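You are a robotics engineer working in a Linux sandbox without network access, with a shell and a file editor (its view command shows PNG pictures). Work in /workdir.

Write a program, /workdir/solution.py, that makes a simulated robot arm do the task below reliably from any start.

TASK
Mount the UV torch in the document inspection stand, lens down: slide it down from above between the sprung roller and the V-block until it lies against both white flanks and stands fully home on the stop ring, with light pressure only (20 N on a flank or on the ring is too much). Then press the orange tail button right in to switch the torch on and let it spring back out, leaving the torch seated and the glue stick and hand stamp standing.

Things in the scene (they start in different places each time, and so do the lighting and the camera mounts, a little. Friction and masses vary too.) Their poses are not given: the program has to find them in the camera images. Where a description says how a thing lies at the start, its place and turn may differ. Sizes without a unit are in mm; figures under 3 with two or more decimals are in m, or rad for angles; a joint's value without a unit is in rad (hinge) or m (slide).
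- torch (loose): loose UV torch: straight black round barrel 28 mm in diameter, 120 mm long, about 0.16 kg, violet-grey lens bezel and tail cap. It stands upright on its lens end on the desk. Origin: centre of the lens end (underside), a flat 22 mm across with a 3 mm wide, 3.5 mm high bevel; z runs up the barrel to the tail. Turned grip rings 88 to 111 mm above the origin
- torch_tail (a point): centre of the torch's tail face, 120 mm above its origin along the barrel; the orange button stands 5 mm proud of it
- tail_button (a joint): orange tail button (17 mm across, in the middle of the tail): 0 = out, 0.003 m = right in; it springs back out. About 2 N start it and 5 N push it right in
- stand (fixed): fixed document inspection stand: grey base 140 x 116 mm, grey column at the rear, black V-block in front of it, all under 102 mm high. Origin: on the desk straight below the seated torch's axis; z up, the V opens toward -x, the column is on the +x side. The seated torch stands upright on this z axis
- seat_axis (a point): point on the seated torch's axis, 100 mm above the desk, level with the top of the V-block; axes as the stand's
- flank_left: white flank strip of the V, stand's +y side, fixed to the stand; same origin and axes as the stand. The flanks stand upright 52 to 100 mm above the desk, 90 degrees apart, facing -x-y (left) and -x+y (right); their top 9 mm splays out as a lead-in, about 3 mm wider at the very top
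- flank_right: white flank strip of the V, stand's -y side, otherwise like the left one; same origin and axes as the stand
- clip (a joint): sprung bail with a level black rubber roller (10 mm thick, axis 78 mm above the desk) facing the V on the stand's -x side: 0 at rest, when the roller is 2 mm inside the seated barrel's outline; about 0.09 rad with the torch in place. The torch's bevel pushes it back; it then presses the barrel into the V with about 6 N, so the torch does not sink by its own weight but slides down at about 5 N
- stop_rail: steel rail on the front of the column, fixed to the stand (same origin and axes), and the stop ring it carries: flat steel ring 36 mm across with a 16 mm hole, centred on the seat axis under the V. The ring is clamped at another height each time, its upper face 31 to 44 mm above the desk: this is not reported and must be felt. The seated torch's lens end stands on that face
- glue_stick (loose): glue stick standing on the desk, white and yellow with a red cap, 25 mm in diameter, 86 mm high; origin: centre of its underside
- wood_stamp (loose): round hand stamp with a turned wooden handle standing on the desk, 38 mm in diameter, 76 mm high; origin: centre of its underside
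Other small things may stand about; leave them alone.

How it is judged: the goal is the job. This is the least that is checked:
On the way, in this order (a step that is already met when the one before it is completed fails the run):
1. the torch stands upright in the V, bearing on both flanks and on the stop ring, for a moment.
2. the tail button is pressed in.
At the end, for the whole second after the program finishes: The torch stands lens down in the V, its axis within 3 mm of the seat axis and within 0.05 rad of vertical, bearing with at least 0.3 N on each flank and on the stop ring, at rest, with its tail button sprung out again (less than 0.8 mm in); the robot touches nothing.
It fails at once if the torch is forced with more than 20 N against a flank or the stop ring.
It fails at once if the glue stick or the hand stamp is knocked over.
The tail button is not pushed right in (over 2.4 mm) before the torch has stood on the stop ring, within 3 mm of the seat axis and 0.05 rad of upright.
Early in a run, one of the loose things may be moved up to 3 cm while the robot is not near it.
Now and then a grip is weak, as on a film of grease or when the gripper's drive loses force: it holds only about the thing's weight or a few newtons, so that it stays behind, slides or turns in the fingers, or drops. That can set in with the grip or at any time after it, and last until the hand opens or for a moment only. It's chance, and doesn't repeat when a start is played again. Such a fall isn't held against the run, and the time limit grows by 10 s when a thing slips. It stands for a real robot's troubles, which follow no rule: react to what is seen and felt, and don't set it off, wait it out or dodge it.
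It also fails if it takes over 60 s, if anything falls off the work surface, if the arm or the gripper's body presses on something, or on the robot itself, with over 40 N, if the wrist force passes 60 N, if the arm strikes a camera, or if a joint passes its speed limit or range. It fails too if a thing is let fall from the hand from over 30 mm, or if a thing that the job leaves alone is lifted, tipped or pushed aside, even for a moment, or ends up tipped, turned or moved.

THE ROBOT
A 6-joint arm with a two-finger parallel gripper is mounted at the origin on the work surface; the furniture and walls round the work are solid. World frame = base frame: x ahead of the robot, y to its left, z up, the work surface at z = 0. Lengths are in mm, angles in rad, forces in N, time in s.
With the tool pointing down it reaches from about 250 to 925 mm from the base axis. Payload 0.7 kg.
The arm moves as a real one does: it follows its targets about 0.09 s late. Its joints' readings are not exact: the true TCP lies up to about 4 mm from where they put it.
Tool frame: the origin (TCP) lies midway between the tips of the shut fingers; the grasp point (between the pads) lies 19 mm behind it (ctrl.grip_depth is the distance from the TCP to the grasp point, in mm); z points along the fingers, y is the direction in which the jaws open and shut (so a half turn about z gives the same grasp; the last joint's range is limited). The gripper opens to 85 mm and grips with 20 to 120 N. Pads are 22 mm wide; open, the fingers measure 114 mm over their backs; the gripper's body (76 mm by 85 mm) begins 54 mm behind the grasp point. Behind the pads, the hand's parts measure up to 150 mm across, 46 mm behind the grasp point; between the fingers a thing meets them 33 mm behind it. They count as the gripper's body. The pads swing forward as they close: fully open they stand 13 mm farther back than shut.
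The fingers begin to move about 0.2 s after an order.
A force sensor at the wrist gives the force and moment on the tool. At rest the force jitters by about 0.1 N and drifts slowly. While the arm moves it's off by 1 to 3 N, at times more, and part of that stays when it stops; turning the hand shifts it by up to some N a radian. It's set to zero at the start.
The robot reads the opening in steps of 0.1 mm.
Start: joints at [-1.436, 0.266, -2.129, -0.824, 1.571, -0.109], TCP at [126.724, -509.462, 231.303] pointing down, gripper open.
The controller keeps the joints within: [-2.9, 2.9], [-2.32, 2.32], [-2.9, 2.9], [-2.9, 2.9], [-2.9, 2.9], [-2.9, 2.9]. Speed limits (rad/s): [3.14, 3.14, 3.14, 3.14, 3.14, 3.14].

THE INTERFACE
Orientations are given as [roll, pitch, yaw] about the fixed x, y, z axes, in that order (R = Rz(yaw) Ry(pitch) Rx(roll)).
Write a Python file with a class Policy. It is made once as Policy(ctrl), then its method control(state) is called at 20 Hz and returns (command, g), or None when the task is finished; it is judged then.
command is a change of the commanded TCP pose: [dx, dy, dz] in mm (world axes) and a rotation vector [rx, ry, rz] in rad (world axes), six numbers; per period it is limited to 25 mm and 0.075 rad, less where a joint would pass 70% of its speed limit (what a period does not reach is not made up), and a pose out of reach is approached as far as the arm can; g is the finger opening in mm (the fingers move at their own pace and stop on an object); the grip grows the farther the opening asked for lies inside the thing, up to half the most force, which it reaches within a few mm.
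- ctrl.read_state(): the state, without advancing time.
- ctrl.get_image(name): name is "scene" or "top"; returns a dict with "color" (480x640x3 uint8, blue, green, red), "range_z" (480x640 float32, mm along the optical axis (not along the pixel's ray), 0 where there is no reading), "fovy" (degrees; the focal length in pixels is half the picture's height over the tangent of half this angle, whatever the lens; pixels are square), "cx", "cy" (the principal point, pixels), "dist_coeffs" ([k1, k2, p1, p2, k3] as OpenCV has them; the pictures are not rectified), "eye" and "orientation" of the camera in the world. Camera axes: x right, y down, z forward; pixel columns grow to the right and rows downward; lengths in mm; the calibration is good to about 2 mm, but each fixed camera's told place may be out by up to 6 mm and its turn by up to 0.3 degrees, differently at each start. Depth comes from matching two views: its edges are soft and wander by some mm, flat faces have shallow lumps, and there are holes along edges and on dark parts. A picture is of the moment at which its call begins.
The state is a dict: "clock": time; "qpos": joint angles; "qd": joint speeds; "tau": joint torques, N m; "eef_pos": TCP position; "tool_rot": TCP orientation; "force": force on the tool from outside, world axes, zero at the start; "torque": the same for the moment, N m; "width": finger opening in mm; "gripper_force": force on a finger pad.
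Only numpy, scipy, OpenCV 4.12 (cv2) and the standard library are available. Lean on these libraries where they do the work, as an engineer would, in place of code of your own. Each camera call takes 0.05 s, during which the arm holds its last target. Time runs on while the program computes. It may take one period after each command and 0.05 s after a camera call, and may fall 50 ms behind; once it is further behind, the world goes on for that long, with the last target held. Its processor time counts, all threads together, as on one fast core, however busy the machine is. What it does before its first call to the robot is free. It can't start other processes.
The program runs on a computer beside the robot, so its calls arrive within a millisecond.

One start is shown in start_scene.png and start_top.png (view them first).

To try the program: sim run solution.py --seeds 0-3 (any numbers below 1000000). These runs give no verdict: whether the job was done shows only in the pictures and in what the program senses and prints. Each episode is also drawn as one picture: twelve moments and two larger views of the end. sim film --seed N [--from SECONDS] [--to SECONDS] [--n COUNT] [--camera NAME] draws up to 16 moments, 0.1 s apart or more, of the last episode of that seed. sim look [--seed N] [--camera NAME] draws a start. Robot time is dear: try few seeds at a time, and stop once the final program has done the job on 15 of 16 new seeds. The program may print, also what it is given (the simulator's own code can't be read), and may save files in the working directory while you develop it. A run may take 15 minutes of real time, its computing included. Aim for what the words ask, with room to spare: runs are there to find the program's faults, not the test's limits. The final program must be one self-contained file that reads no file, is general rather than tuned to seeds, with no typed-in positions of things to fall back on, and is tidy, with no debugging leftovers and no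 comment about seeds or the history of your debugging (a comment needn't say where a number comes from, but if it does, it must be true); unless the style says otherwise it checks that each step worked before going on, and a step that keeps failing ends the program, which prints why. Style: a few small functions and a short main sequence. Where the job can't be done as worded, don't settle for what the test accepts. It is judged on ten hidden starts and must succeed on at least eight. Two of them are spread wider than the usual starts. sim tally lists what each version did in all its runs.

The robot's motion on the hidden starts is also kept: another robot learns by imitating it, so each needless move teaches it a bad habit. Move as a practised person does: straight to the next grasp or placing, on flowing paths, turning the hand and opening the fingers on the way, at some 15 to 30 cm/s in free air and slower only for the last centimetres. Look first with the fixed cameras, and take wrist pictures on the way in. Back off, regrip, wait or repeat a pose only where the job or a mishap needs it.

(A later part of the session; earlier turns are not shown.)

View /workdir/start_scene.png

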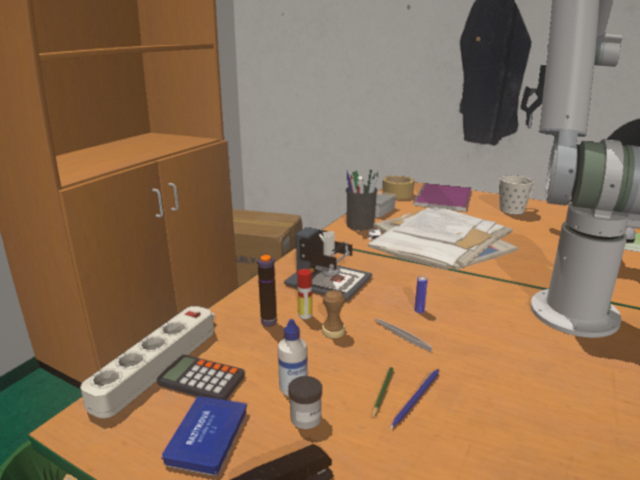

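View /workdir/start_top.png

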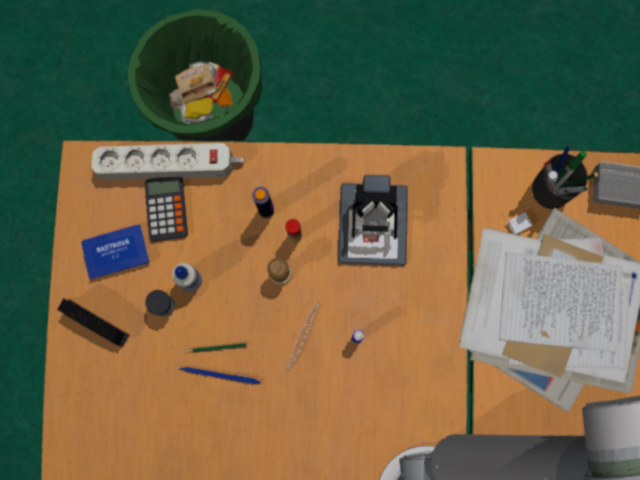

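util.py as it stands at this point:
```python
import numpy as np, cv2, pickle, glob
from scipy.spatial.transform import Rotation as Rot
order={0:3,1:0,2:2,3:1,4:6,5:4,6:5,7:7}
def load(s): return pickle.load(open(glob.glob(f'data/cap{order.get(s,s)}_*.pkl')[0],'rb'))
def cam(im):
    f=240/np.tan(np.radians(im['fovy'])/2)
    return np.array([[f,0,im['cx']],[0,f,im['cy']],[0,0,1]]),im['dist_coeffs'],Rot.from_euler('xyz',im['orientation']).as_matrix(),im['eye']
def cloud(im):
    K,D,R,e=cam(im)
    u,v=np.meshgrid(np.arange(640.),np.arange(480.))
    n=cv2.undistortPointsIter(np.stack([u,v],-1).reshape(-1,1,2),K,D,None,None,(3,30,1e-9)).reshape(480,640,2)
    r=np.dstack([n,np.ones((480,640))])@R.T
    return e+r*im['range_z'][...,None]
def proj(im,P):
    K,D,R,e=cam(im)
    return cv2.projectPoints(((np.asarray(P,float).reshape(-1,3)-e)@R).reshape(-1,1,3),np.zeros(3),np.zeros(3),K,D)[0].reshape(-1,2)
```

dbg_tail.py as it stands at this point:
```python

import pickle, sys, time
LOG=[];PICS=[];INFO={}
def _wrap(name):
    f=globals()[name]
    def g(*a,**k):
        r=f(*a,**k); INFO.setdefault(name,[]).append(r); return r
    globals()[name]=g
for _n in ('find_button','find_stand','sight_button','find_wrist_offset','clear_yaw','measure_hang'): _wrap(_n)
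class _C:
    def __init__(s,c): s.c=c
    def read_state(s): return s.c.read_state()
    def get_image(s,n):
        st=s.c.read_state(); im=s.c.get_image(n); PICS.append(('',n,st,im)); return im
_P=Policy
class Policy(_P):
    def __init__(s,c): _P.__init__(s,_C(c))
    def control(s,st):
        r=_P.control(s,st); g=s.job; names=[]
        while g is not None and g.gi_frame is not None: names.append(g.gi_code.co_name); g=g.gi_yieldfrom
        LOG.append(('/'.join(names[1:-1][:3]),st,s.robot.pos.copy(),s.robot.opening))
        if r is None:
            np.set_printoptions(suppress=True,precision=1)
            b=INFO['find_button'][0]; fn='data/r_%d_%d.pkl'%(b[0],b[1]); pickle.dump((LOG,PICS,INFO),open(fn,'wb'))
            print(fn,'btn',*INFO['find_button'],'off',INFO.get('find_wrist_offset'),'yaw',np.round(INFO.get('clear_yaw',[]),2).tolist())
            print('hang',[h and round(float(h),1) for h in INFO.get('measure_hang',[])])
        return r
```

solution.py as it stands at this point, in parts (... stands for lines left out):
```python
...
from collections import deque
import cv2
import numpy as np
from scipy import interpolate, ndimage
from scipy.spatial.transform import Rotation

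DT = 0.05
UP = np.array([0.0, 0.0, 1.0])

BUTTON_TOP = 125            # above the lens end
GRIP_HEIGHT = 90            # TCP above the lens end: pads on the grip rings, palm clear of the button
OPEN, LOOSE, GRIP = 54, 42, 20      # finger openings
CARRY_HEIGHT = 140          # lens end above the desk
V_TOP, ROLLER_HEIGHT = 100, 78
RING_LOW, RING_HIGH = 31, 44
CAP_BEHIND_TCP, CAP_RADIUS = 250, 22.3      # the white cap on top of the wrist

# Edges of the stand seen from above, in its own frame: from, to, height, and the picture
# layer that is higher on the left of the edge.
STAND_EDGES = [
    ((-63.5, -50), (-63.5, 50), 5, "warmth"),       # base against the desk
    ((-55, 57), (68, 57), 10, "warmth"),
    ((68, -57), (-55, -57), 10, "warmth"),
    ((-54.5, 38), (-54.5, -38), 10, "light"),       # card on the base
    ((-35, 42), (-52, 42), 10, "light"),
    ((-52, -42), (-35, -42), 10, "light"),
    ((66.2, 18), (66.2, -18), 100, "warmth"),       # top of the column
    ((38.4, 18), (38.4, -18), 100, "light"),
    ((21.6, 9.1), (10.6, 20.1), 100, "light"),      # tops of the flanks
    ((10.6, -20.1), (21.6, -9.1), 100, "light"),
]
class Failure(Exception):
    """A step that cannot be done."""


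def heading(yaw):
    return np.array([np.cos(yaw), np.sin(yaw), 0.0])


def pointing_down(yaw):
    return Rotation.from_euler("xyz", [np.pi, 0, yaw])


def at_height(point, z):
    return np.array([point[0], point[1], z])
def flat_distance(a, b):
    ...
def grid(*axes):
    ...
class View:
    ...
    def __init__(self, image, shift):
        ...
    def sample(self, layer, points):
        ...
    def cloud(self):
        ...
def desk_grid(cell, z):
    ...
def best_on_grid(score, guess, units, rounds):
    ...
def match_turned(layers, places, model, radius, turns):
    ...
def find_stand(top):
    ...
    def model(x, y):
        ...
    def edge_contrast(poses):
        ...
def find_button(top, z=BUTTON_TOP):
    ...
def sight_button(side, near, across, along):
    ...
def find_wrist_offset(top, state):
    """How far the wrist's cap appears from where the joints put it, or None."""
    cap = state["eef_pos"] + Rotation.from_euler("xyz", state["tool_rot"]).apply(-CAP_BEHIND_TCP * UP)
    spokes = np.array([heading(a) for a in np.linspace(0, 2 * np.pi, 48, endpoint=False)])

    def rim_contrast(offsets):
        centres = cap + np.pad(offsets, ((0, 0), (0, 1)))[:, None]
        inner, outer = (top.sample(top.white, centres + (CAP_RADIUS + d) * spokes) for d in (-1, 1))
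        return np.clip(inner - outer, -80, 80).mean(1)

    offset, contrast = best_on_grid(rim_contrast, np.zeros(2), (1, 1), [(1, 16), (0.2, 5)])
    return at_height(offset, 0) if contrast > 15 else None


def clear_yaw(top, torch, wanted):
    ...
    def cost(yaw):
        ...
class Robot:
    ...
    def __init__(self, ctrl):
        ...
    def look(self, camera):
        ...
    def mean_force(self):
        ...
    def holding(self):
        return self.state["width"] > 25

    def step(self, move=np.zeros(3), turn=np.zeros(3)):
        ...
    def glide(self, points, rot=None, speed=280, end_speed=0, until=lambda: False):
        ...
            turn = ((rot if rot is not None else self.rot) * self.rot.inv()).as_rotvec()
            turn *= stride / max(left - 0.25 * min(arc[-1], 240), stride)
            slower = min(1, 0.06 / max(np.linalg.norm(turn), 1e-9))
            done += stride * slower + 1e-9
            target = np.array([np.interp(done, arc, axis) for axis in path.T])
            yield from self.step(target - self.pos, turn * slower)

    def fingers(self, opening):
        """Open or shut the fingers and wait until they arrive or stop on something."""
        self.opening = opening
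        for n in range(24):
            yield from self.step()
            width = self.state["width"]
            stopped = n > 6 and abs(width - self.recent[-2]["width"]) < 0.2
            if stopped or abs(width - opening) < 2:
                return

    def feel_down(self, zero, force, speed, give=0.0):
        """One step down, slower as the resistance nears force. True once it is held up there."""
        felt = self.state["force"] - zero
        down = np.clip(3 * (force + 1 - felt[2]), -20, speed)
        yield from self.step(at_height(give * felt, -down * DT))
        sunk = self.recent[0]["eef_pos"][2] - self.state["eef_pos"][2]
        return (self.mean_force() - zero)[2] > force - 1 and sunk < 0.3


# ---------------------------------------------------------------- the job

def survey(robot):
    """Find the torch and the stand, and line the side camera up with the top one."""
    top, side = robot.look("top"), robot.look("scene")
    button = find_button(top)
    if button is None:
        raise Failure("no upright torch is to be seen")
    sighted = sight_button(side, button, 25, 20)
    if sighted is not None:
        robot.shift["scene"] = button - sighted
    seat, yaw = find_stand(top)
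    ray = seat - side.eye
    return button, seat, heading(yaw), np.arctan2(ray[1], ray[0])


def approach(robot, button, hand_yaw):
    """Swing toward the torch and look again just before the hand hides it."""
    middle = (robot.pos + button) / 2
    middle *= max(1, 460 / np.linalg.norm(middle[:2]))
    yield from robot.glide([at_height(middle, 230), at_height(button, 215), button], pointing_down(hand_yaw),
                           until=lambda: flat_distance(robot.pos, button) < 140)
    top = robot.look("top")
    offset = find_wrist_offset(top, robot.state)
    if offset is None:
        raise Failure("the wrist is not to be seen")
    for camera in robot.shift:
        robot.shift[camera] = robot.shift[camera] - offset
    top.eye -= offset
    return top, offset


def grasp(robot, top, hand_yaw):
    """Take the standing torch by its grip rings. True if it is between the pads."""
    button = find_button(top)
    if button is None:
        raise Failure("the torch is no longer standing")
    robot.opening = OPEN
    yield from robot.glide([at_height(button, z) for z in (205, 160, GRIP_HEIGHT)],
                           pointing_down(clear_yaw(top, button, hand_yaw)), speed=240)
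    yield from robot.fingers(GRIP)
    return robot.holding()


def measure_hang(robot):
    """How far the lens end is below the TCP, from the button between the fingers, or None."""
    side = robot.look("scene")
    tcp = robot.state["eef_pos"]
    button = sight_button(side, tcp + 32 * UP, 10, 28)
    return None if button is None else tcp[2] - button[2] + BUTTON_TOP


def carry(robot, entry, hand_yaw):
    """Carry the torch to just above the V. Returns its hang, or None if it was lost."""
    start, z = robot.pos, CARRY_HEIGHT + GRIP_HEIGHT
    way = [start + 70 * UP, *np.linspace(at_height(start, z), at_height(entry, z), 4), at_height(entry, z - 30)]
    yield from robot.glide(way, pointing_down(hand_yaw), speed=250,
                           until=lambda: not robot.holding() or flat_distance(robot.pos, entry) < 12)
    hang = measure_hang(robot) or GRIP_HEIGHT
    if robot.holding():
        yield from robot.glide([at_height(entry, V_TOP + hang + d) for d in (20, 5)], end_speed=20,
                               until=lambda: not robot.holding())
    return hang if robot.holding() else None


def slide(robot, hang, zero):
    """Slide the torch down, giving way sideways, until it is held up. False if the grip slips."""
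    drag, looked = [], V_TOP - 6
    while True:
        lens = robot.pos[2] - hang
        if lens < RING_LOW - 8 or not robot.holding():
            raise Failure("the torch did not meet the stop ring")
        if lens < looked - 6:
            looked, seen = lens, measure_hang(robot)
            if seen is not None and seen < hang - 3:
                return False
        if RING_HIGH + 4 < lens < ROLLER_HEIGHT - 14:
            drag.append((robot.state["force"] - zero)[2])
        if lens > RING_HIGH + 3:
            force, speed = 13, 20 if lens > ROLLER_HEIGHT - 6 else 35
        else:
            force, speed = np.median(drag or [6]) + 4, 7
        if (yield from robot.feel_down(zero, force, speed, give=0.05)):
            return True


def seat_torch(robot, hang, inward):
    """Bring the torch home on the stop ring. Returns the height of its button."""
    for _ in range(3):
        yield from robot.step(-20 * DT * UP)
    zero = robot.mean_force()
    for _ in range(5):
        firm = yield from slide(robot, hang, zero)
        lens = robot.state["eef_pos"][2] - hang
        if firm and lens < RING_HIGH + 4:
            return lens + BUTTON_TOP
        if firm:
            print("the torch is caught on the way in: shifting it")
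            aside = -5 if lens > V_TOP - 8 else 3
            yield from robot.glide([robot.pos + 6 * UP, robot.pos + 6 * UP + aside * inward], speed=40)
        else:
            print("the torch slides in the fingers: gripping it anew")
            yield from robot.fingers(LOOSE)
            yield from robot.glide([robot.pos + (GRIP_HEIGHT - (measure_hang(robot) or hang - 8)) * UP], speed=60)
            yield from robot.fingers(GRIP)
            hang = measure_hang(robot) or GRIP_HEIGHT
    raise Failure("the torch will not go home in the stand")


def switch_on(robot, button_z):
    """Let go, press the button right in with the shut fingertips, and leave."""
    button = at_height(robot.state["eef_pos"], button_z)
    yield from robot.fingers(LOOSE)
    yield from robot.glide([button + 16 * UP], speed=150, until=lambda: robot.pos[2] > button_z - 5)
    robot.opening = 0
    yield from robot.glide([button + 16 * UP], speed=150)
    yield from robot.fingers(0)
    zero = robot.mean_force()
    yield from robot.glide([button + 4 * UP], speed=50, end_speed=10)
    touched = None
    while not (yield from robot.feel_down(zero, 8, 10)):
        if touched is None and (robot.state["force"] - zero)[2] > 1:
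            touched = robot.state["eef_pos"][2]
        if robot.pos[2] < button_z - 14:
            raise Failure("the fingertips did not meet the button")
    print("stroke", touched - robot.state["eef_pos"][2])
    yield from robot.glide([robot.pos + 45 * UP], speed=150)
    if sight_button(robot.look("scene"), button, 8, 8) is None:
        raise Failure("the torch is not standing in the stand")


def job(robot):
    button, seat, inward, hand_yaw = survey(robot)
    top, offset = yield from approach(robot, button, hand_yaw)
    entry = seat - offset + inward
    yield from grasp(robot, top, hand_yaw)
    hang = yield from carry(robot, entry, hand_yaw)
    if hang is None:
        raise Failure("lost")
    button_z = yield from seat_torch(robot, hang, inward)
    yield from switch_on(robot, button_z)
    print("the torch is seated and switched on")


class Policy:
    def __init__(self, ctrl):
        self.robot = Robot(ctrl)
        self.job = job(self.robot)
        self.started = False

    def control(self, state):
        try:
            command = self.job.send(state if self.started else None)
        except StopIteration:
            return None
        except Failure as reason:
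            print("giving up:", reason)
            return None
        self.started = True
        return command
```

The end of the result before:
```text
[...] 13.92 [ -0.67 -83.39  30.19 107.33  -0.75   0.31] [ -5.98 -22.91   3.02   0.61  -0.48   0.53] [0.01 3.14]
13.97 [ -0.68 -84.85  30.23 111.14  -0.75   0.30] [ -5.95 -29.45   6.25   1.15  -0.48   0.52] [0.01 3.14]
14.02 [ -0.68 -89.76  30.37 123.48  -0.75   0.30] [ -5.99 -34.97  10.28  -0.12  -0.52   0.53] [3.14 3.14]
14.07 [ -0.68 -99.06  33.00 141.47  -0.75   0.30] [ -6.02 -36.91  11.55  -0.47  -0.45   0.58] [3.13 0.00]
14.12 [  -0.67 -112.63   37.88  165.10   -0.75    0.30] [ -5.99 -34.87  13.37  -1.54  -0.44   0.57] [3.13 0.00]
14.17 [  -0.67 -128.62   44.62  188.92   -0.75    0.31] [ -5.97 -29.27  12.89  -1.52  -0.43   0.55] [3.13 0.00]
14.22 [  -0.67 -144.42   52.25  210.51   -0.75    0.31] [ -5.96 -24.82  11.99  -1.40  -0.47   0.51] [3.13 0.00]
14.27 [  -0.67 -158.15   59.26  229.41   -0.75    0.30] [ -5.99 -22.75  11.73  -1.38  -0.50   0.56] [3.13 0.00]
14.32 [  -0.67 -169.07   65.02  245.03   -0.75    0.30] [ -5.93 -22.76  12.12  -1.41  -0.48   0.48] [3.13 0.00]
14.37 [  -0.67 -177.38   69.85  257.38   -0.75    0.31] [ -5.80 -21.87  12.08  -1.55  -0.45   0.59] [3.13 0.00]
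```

```bash
cd /workdir; cat > v8.py <<'E'
from util import *; import sys
from solution import *
np.set_printoptions(suppress=True,precision=1)
row=[]
for f,ks in (('443_235',(1,2,3)),('383_327',(3,7,-2,-1)),('519_294',(3,-2))):
    log,pics,info=pickle.load(open(f'data/r_{f}.pkl','rb'))
    sh=info['find_button'][0]-info['sight_button'][0]-info['find_wrist_offset'][0]
    print(f,[ (sight_button(View(im,sh),st['eef_pos']+32*UP,10,28)-st['eef_pos']) for _,n,st,im in pics[3:10]])
    for k in ks:
        _,n,st,im=pics[k]; p=st['eef_pos'] if k>2 or k<0 else info['find_button'][0]; c=proj(im,p)[0].astype(int)
        big=cv2.resize(im['color'][c[1]-70:c[1]+90,c[0]-27:c[0]+27],None,fx=4,fy=4,interpolation=cv2.INTER_CUBIC); row.append((255*(big/255)**.6).astype('u1'))
cv2.imwrite('pics/z.png',np.hstack(row))
E
python3 v8.py; sim film --seed 0 --from 3.9 --to 5.0 --n 12
```

View /workdir/pics/z.png

```text
443_235 [array([-3.3, -2. , 39.3])]
383_327 [array([-2.8, -1.6, 28.9]), array([-3.2, -1.8, 28.8]), array([-2.9, -1.6, 28.8]), array([-2.9, -1.7, 29. ]), array([-3. , -1.7, 30.3]), array([-3.3, -1.9, 30.2]), array([-3.2, -1.8, 30.1])]
519_294 [array([-4.7, -2.2, 32.6]), array([-4.8, -2.1, 32.1]), array([-4.9, -2.2, 32.4]), array([-4.9, -2.2, 32.2]), array([-4. , -1.8, 32.5]), array([-3.9, -1.7, 32.6]), array([-4.5, -2. , 32.6])]
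picture: /workdir/pics/part_1_0.png
```

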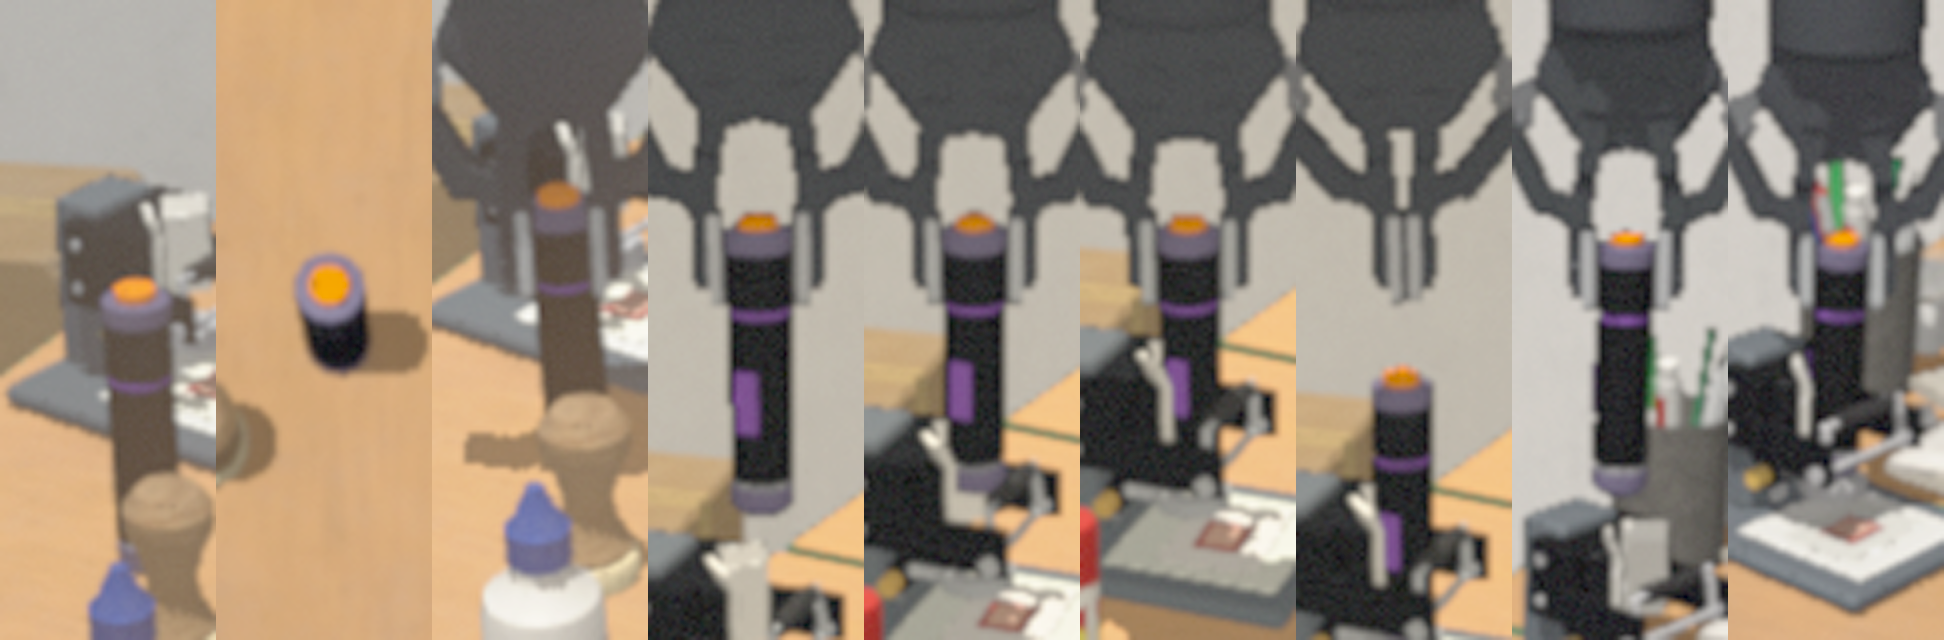

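View /workdir/pics/part_1_0.png

```bash
cd /workdir; sim film --seed 0 --from 2.6 --to 4.4 --n 4; sim film --seed 0 --from 2.7 --to 4.2 --n 16 --camera top; cat > v9.py <<'E'
from util import *; import sys
from solution import *
log,pics,info=pickle.load(open(f'data/r_443_235.pkl','rb'))
b=info['find_button'][0]
print(sight_button(View(pics[1][3],0),b,25,20),sight_button(View(pics[3][3],0),b,25,20),pics[2][2]['clock'],pics[2][2]['eef_pos'])
c=proj(pics[1][3],b)[0].astype(int)
cv2.imwrite('pics/z.png',np.hstack([cv2.resize(pics[k][3]['color'][c[1]-50:c[1]+90,c[0]-40:c[0]+40],None,fx=6,fy=6,interpolation=cv2.INTER_CUBIC) for k in (1,3)]+[cv2.resize(pics[2][3]['color'][60:340,230:470],None,fx=3,fy=3)]))
E
python3 v9.py
```

View /workdir/pics/z.png

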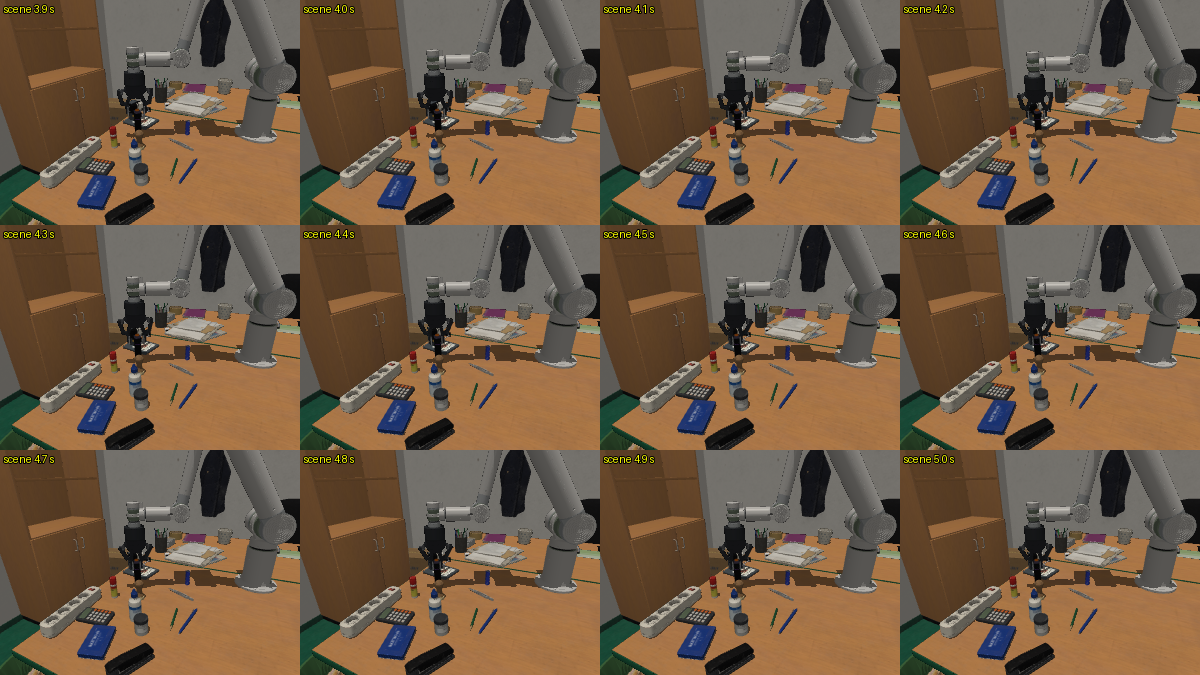

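```text
picture: /workdir/pics/part_2_0.png
picture: /workdir/pics/part_3_0.png
[436.54839268 230.82289196 123.58421053] [433.73008455 229.10693018 129.3172043 ] 2.8583 [416.59607841  81.47025101 199.43357537]
```

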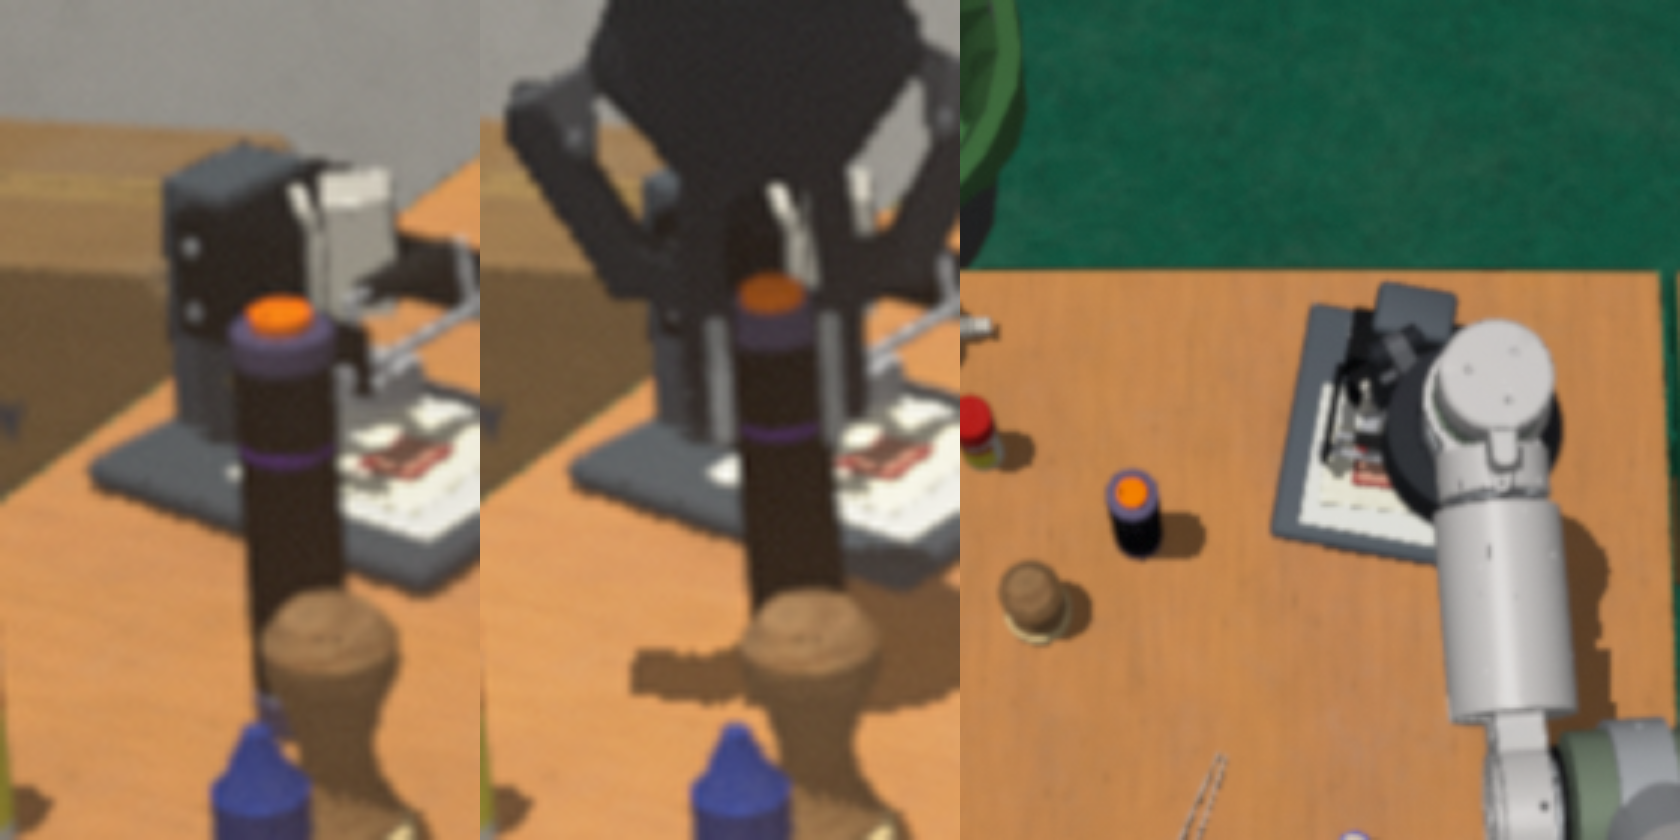

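View /workdir/pics/part_3_0.png

```bash
cd /workdir; sim film --seed 0 --from 2.7 --to 4.2 --n 16 --camera scene; python3 -c "
import cv2,numpy as np
a=cv2.imread('pics/part_4_0.png'); b=cv2.imread('pics/part_1_0.png'); print(a.shape)
t=[a[225*(k//4):,300*(k%4):][90:160,120:155] for k in range(16)]+[b[225*(k//4):,300*(k%4):][90:160,120:155] for k in range(4,12)]
cv2.imwrite('pics/z.png',cv2.resize(np.vstack([np.hstack(t[:12]),np.hstack(t[12:])]),None,fx=4.6,fy=4.6,interpolation=cv2.INTER_CUBIC))"
```

View /workdir/pics/z.png

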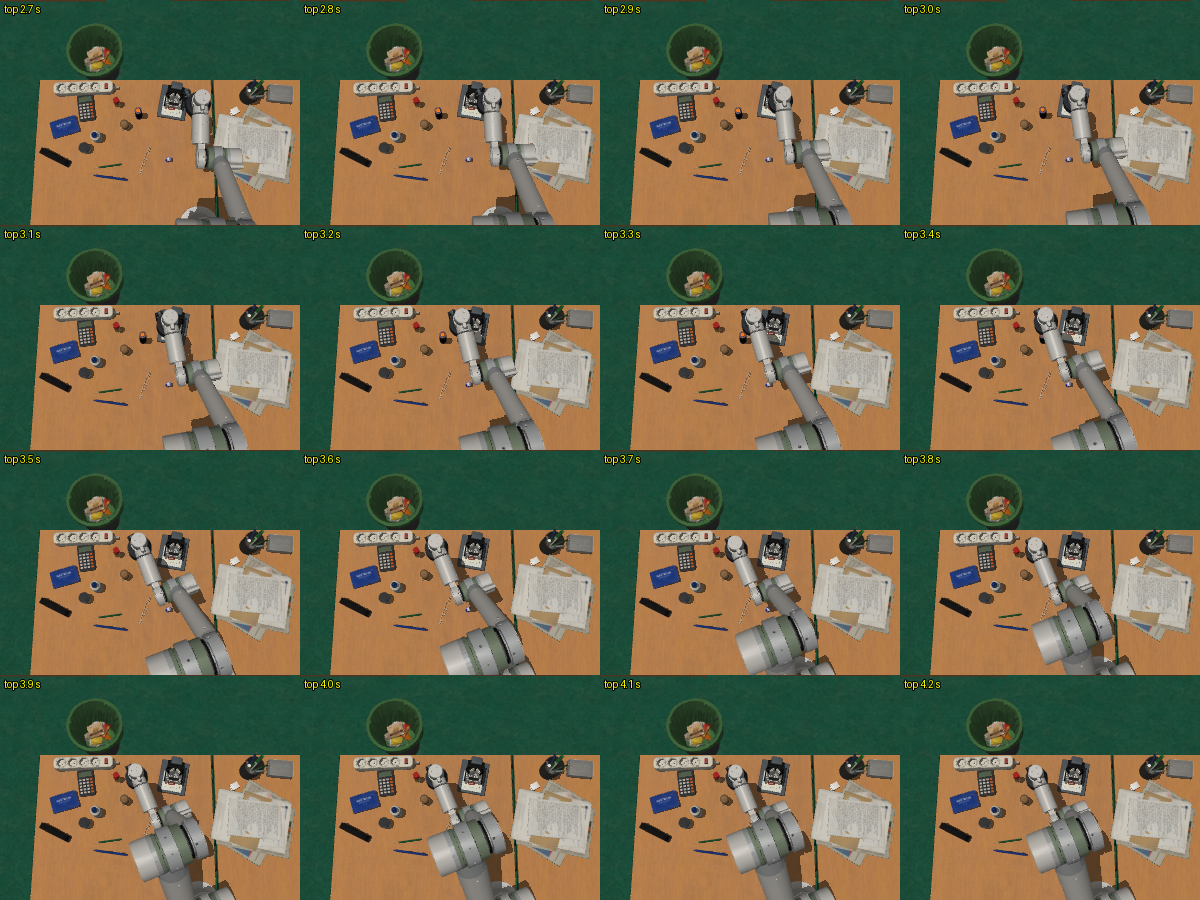

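```text
picture: /workdir/pics/part_4_0.png
(900, 1200, 3)
```

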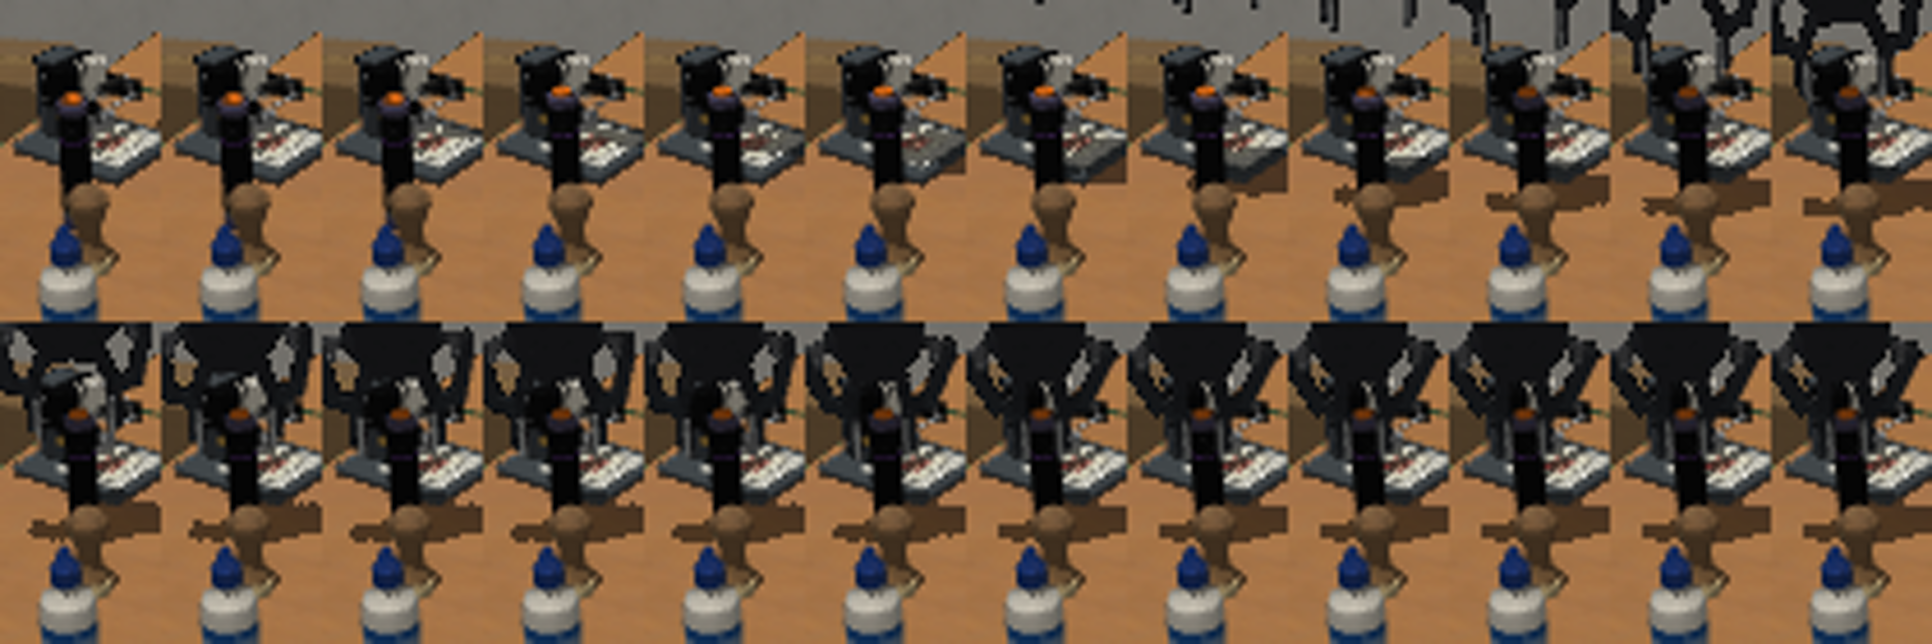

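```bash
cd /workdir; cat > v10.py <<'E'
from util import *; import sys
from solution import *
np.set_printoptions(suppress=True,precision=1,linewidth=160)
for f in ('r_443_235','r_383_327','r_519_294'):
    log,pics,info=pickle.load(open(f'data/{f}.pkl','rb'))
    _,n,st,im=pics[2]; v=View(im,-info['find_wrist_offset'][0]); c=v.cloud(); p=st['eef_pos']; m=(flat_distance(c,p)<14)&(c[:,2]>p[2]+200)
    print(f,'cap h by depth',np.median(c[m,2])-p[2], st['tool_rot']*1000%(1000*np.pi))
im_=[]
for f,k in (('r_383_327',4),('r_519_294',4),('r_383_327',-2),('r_519_294',-2)):
    log,pics,info=pickle.load(open(f'data/{f}.pkl','rb'))
    sh=info['find_button'][0]-info['sight_button'][0]-info['find_wrist_offset'][0]
    _,n,st,im=pics[k]; v=View(im,sh); p=st['eef_pos']; right=np.cross(p-v.eye,UP); right/=np.linalg.norm(right)
    ax=-Rotation.from_euler('xyz',st['tool_rot']).as_matrix()[:,2]
    pl=p+grid(np.arange(280,-110,-1/3),np.arange(-70,70.1,1/3))@[ax,right]
    o=(np.clip(np.exp(2*v.sample(v.light,pl))/255,0,1)**.7*255).astype('u1'); o=cv2.cvtColor(o,cv2.COLOR_GRAY2BGR); o[:,210]=(0,255,0); o[::30,200:220]=(0,0,255); o[[90,840],150:270]=(255,255,0); im_.append(o)
cv2.imwrite('pics/z.png',np.hstack(im_))
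E
python3 v10.py
```

View /workdir/pics/z.png

```text
r_443_235 cap h by depth 254.57365509075134 [   1.4 3141.  2042.5]
r_383_327 cap h by depth 253.59261030807414 [   1.3 3141.3 2042.8]
r_519_294 cap h by depth 255.44730208579742 [   1.8 3141.2 1968.6]
```

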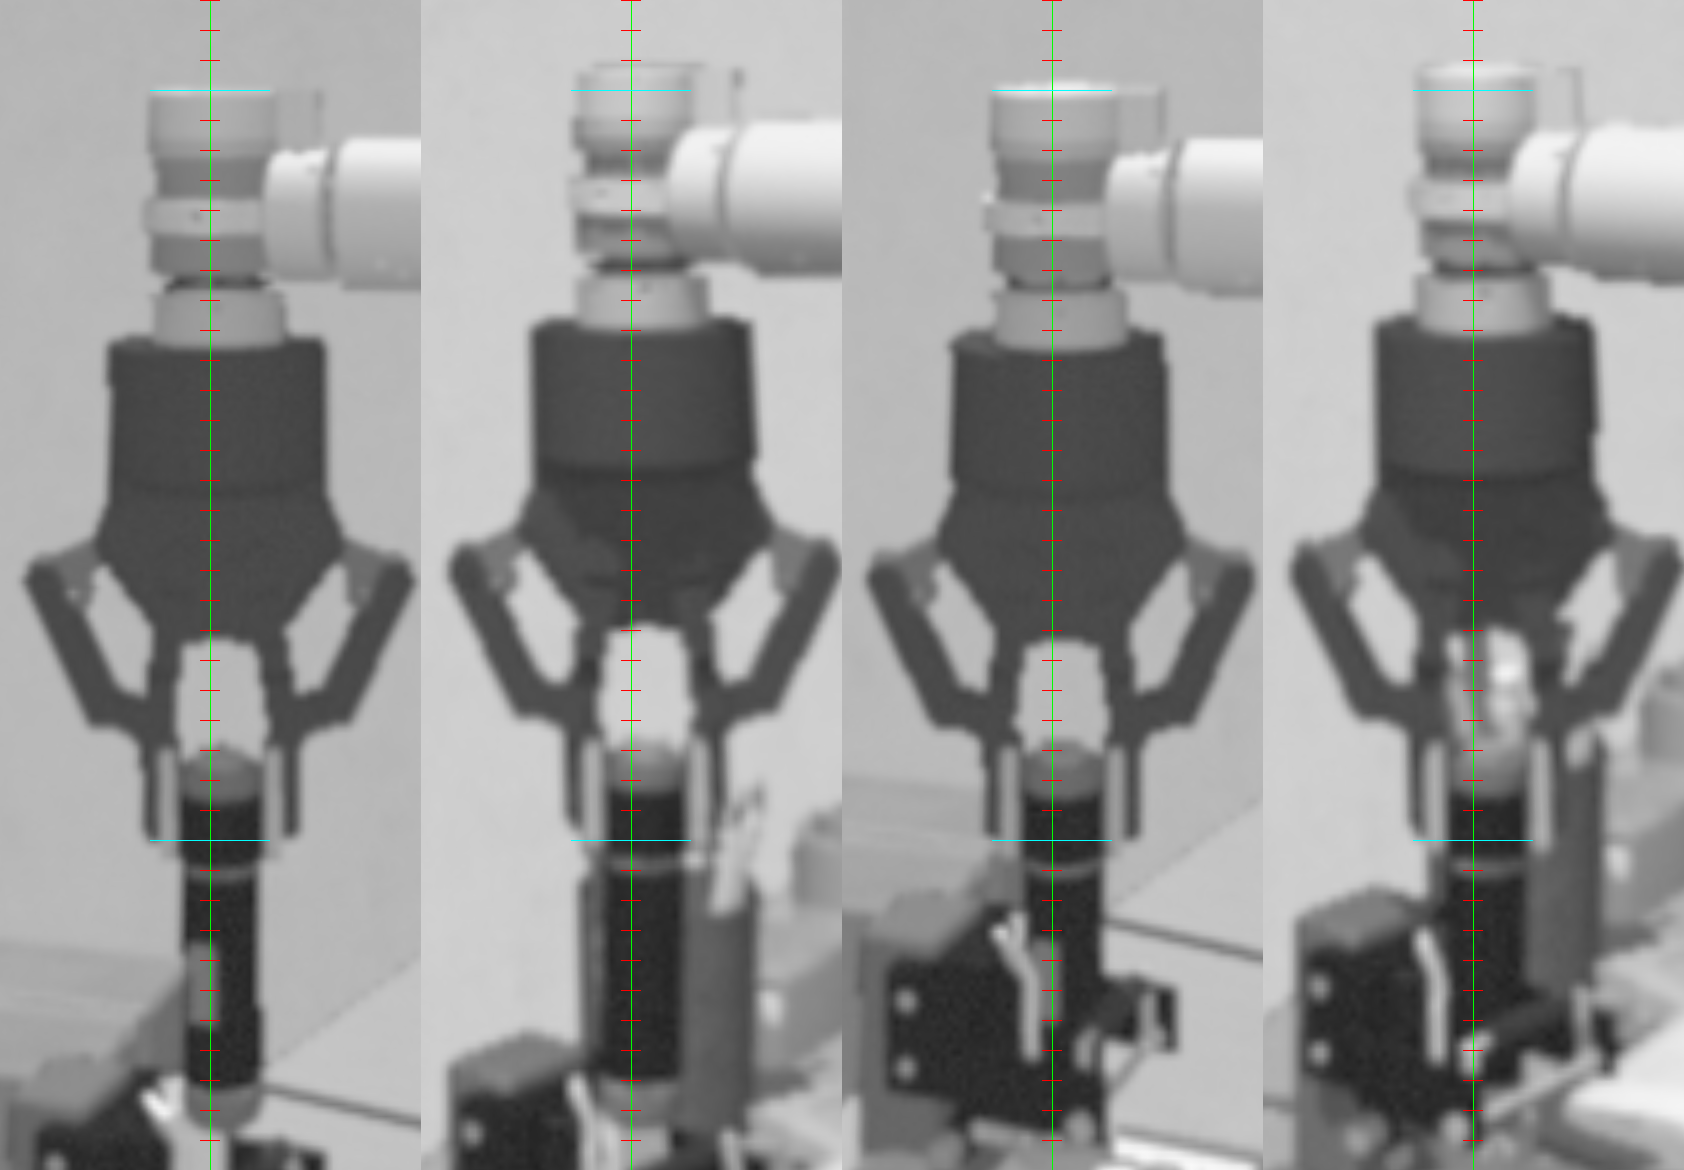

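```bash
cd /workdir; python3 - <<'E'
s=open('solution.py').read()
s=s.replace('''CAP_BEHIND_TCP, CAP_RADIUS = 250, 22.3      # the white cap on top of the wrist''','''CAP_BEHIND_TCP, CAP_OUTBOARD, CAP_RADIUS = 254, 2.0, 22.2       # the white cap on top of the wrist''')
s=s.replace("OPEN, LOOSE, GRIP = 54, 42, 20","OPEN, LOOSE, GRIP = 54, 44, 20")
s=s.replace('''def pointing_down(''','''def bearing(point):
    return np.arctan2(point[1], point[0])


def pointing_down(''')
s=s.replace('''.apply(-CAP_BEHIND_TCP * UP)
''','''.apply(-CAP_BEHIND_TCP * UP)
    cap += CAP_OUTBOARD * heading(bearing(cap))
''')
s=s.replace('''        return self.state["width"] > 25
''','''        return self.state["width"] > GRIP + 2 or self.state["gripper_force"] > 2
''')
a=s.index('    def fingers(self'); b=s.index('class Policy')
s=s[:a]+'''    def fingers(self, opening):
        """Open or shut the fingers and wait until they arrive or stop on something."""
        self.opening = opening
        for n in range(24):
            yield from self.step()
            width = self.state["width"]
            stopped = n > 6 and abs(width - self.recent[-2]["width"]) < 0.2
            if stopped or abs(width - opening) < 0.5:
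                return

    def feel_down(self, zero, force, speed, give=0.0):
        """One step down, slower as the resistance nears force. True once it is held up there."""
        felt = self.state["force"] - zero
        down = np.clip(3 * (force + 1 - felt[2]), -20, speed)
        yield from self.step(at_height(give * felt, -down * DT))
        sunk = self.recent[0]["eef_pos"][2] - self.state["eef_pos"][2]
        return (self.mean_force() - zero)[2] > force - 1 and sunk < 0.3


# ---------------------------------------------------------------- the job

def survey(robot):
    """Find the torch and the stand, and line the side camera up with the top one."""
    top, side = robot.look("top"), robot.look("scene")
    button = find_button(top)
    sighted = None if button is None else sight_button(side, button, 25, 20)
    if sighted is None:
        raise Failure("no upright torch is to be seen")
    robot.shift["scene"] = button - sighted
    seat, yaw = find_stand(top)
    return button, seat, heading(yaw), bearing(seat - side.eye)


def approach(robot, button, hand_yaw):
    """Swing toward the torch, look again before the hand hides it, and tie the cameras to the arm."""
    middle = (robot.pos + button) / 2
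    middle *= max(1, 460 / np.linalg.norm(middle[:2]))
    yield from robot.glide([at_height(middle, 235), at_height(button, 235), button], pointing_down(hand_yaw),
                           until=lambda: flat_distance(robot.pos, button) < 130)
    top = robot.look("top")
    offset = find_wrist_offset(top, robot.state)
    if offset is None:
        raise Failure("the wrist is not to be seen")
    for camera in robot.shift:
        robot.shift[camera] = robot.shift[camera] - offset
    top.eye -= offset
    return top


def grasp(robot, top, hand_yaw):
    """Take the standing torch by its grip rings. True if it sits well between the pads."""
    button = find_button(top)
    if button is None:
        return False
    hand = pointing_down(clear_yaw(top, button, hand_yaw))
    yield from robot.glide([at_height(button, z) for z in (205, 165)], hand, speed=240, end_speed=120)
    side = robot.look("scene")
    sighted = sight_button(side, button, 36, 20)
    if sighted is not None and np.linalg.norm(sighted - button) > 3:
        ray = sighted - side.eye
        button = side.eye + ray * (BUTTON_TOP - side.eye[2]) / ray[2]
    yield from robot.glide([at_height(button, z) for z in (152, 140, GRIP_HEIGHT)], speed=150)
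    yield from robot.fingers(GRIP)
    return robot.state["width"] > 25


def stand_back(robot):
    """After a lost grip: open the hand and move it aside for a new look from above."""
    if robot.opening != OPEN:
        yield from robot.fingers(OPEN)
    above = at_height(robot.pos, 230)
    yield from robot.glide([above, Rotation.from_rotvec(-0.35 * UP).apply(above)])
    return robot.look("top")


def see_hang(robot):
    """How far the lens end is below the TCP, from the button between the fingers, or None."""
    side = robot.look("scene")
    tcp = robot.state["eef_pos"]
    button = sight_button(side, tcp + 32 * UP, 10, 28)
    return None if button is None else tcp[2] - button[2] + BUTTON_TOP


def carry(robot, seat, hand_yaw):
    """Carry the torch to just above the V. Returns its hang, or None if it was lost."""
    start, z = robot.pos, CARRY_HEIGHT + GRIP_HEIGHT
    felt_hang = robot.state["eef_pos"][2]
    way = [start + 70 * UP, *np.linspace(at_height(start, z), at_height(seat, z), 4), at_height(seat, z - 30)]
    yield from robot.glide(way, pointing_down(hand_yaw), speed=250,
                           until=lambda: not robot.holding() or flat_distance(robot.pos, seat) < 12)
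    if not robot.holding():
        return None
    hang = max(felt_hang, see_hang(robot) or 0)
    yield from robot.glide([at_height(seat, V_TOP + hang + d) for d in (20, 5)], end_speed=20,
                           until=lambda: not robot.holding())
    for _ in range(3):
        yield from robot.step(-20 * DT * UP)
    return hang if robot.holding() else None


def slide(robot, hang, zero):
    """Slide the torch down, giving way sideways, until it is held up. False if the grip slips."""
    drag, hangs, looked = [], [], np.inf
    while True:
        lens = robot.pos[2] - hang
        if not robot.holding():
            raise Failure("the torch is gone from the fingers")
        if lens < min(looked - 9, V_TOP - 8) or lens < RING_LOW - 9:
            looked, seen = lens, see_hang(robot)
            hangs += [] if seen is None else [seen]
            if hangs and hangs[-1] < max(hangs) - 3:
                return False
            if lens < RING_LOW - 9:
                raise Failure("the torch did not meet the stop ring")
        if RING_HIGH + 4 < lens < ROLLER_HEIGHT - 14:
            drag.append((robot.state["force"] - zero)[2])
        if lens > RING_HIGH + 2:
            force, speed = 12, 22 if lens > ROLLER_HEIGHT - 6 else 35
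        else:
            force, speed = max(7, np.median(drag or [5]) + 4), 7
        if (yield from robot.feel_down(zero, force, speed, give=0.05)):
            return True


def seat_torch(robot, hang, inward):
    """Bring the torch home on the stop ring. Returns the height of its button."""
    zero = robot.mean_force()
    for _ in range(5):
        firm = yield from slide(robot, hang, zero)
        lens = robot.state["eef_pos"][2] - hang
        if firm and lens < RING_HIGH + 4:
            return lens + BUTTON_TOP
        if firm:
            print("the torch is caught on the way in: shifting it")
            aside = -5 if lens > V_TOP - 8 else 3
            yield from robot.glide([robot.pos + 6 * UP, robot.pos + 6 * UP + aside * inward], speed=40)
        else:
            print("the torch slides in the fingers: gripping it anew")
            yield from robot.fingers(LOOSE)
            yield from robot.glide([robot.pos + (GRIP_HEIGHT - (see_hang(robot) or hang - 8)) * UP], speed=60)
            yield from robot.fingers(GRIP)
            hang = see_hang(robot) or GRIP_HEIGHT
    raise Failure("the torch will not go home in the stand")


def switch_on(robot, button_z):
    """Let go, press the button right in with the shut fingertips, and leave."""
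    button = at_height(robot.state["eef_pos"], button_z)
    yield from robot.fingers(LOOSE)
    yield from robot.glide([button + 24 * UP], speed=150, until=lambda: robot.pos[2] > button_z - 12)
    robot.opening = 0
    yield from robot.glide([button + 24 * UP], speed=150)
    zero = robot.mean_force()
    yield from robot.glide([button + 8 * UP], speed=60, end_speed=14)
    zero = robot.mean_force()
    free_z, felt = robot.state["eef_pos"][2], 0
    while felt < 7:
        if robot.pos[2] < button_z - 14:
            raise Failure("the fingertips did not meet the button")
        if felt < 1.3:
            free_z = robot.state["eef_pos"][2]
        yield from robot.step(-(14 if felt < 1.3 else 5) * DT * UP)
        felt = (robot.state["force"] - zero)[2]
    stroke = free_z - robot.state["eef_pos"][2]
    # The arm swings toward its base as it starts to rise; leaving outward keeps it from dragging the torch.
    yield from robot.glide([robot.pos + 45 * UP + 13 * heading(bearing(button))], speed=150)
    if stroke < 2.4:
        raise Failure(f"the button went in by only {stroke:.1f} mm")
    if sight_button(robot.look("scene"), button, 10, 12) is None:
        raise Failure("the torch is not standing in the stand")
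    print(f"the torch is seated and switched on (stroke {stroke:.1f} mm)")


def job(robot):
    button, seat, inward, hand_yaw = survey(robot)
    top = yield from approach(robot, button, hand_yaw)
    seat = seat + robot.shift["top"]
    for _ in range(5):
        if (yield from grasp(robot, top, hand_yaw)):
            hang = yield from carry(robot, seat + inward, hand_yaw)
            if hang is not None:
                break
        print("the torch is not in the hand: looking for it again")
        top = yield from stand_back(robot)
    else:
        raise Failure("the torch could not be picked up")
    button_z = yield from seat_torch(robot, hang, inward)
    yield from switch_on(robot, button_z)


'''+s[b:]
s=s.replace('''    zero = robot.mean_force()
    yield from robot.glide([button + 8''','''    yield from robot.glide([button + 8''')
open('solution.py','w').write(s)
d=open('dbg_tail.py').read().replace('measure_hang','see_hang')
d=d.replace("            print('hang'","""            try:
                sl=[l for l in LOG if 'slide' in l[0]]; F=np.array([l[1]['force'] for l in sl])-sl[0][1]['force']; seat,yaw=INFO['find_stand'][0]; e=sl[-1][1]['eef_pos']-seat+INFO['find_wrist_offset'][0]
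                pr=[l for l in LOG if 'switch' in l[0] and l[1]['width']<1]; G=np.array([l[1]['force'] for l in pr])-pr[0][1]['force']
                print('seat err %.1f %.1f z %.1f | slide Flat %.1f Fz %.1f drag %.1f | press Fz %.1f lat %.1f | grip min %.0f'%(e@heading(yaw),e@heading(yaw+1.57),e[2],np.hypot(*F.T[:2]).max(),F[:,2].max(),np.median(F[-20:,2]),G[:,2].max(),np.hypot(*G.T[:2]).max(),min(l[1]['gripper_force'] for l in sl)))
            except Exception as x: print(x)
            print('hang'""")
open('dbg_tail.py','w').write(d)
E
cat solution.py dbg_tail.py > dbg.py; sim run dbg.py --seeds 0,3,6,7
```

```text
seed 0: ran (14.17 s, 0.12 s of it while the program computed)
  peaks (forces smoothed over 0.04 s; joint_speed as a share of its limit): {'wrist_N': 11.26, 'joint_speed': 0.29}
  printed:
    the torch is seated and switched on (stroke 3.2 mm)
    data/r_443_235.pkl btn [443.8 235.2 125. ] [441.2 234.7 125. ] off [array([2.4, 0.4, 0. ])] yaw [-1.06]
    seat err -0.6 2.8 z 133.1 | slide Flat 6.1 Fz 12.3 drag 2.5 | press Fz 9.3 lat 2.1 | grip min 59
    hang [None, None, None, None, None, 93.5, 93.5]
seed 3: ran (19.77 s, 0.12 s of it while the program computed)
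  peaks (forces smoothed over 0.04 s; joint_speed as a share of its limit): {'wrist_N': 13.33, 'joint_speed': 0.23}
  printed:
    the torch is not in the hand: looking for it again
    the torch is seated and switched on (stroke 3.7 mm)
    data/r_563_77.pkl btn [564.  78. 125.] [583.8  71.5 125. ] [574.6  70.4 125. ] off [array([ 1., -2.,  0.])] yaw [-1.18, -1.18]
    seat err 1.7 0.1 z 122.6 | slide Flat 6.7 Fz 14.8 drag 2.1 | press Fz 10.2 lat 3.3 | grip min 59
    hang [90.4, 91.1, 91.0, 91.0, 91.1, 91.0, 90.7, 90.6]
seed 6: ran (14.65 s, 0.1 s of it while the program computed)
  peaks (forces smoothed over 0.04 s; joint_speed as a share of its limit): {'wrist_N': 13.01, 'joint_speed': 0.27}
  printed:
    the torch is seated and switched on (stroke 3.4 mm)
    data/r_367_338.pkl btn [367.4 338.8 125. ] [392.5 336.4 125. ] off [array([-1.4, -0.2,  0. ])] yaw [-1.11]
    seat err -0.7 -0.8 z 135.3 | slide Flat 7.9 Fz 12.3 drag 1.9 | press Fz 8.7 lat 3.2 | grip min 59
    hang [92.8, 92.9, 92.5, 92.9, 92.9, 92.9, 93.0]
seed 7: ran (15.61 s, 0.11 s of it while the program computed)
  peaks (forces smoothed over 0.04 s; joint_speed as a share of its limit): {'wrist_N': 12.16, 'joint_speed': 0.23}
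  printed:
    the torch is seated and switched on (stroke 3.8 mm)
    data/r_499_293.pkl btn [499.8 293.4 125. ] [487.1 284.9 125. ] off [array([-1.,  1.,  0.])] yaw [-1.1]
    seat err -0.6 -1.2 z 126.1 | slide Flat 7.9 Fz 13.1 drag 2.5 | press Fz 9.3 lat 3.3 | grip min 59
    hang [None, 93.5, 93.3, 93.4, 93.9, 93.7, 93.7, 93.6]
seed 0 drawn, picture: /workdir/pics/film_17_0.png
seed 3 drawn, picture: /workdir/pics/film_17_3.png
seed 6 drawn, picture: /workdir/pics/film_17_6.png
seed 7 drawn, picture: /workdir/pics/film_17_7.png
4 run
```

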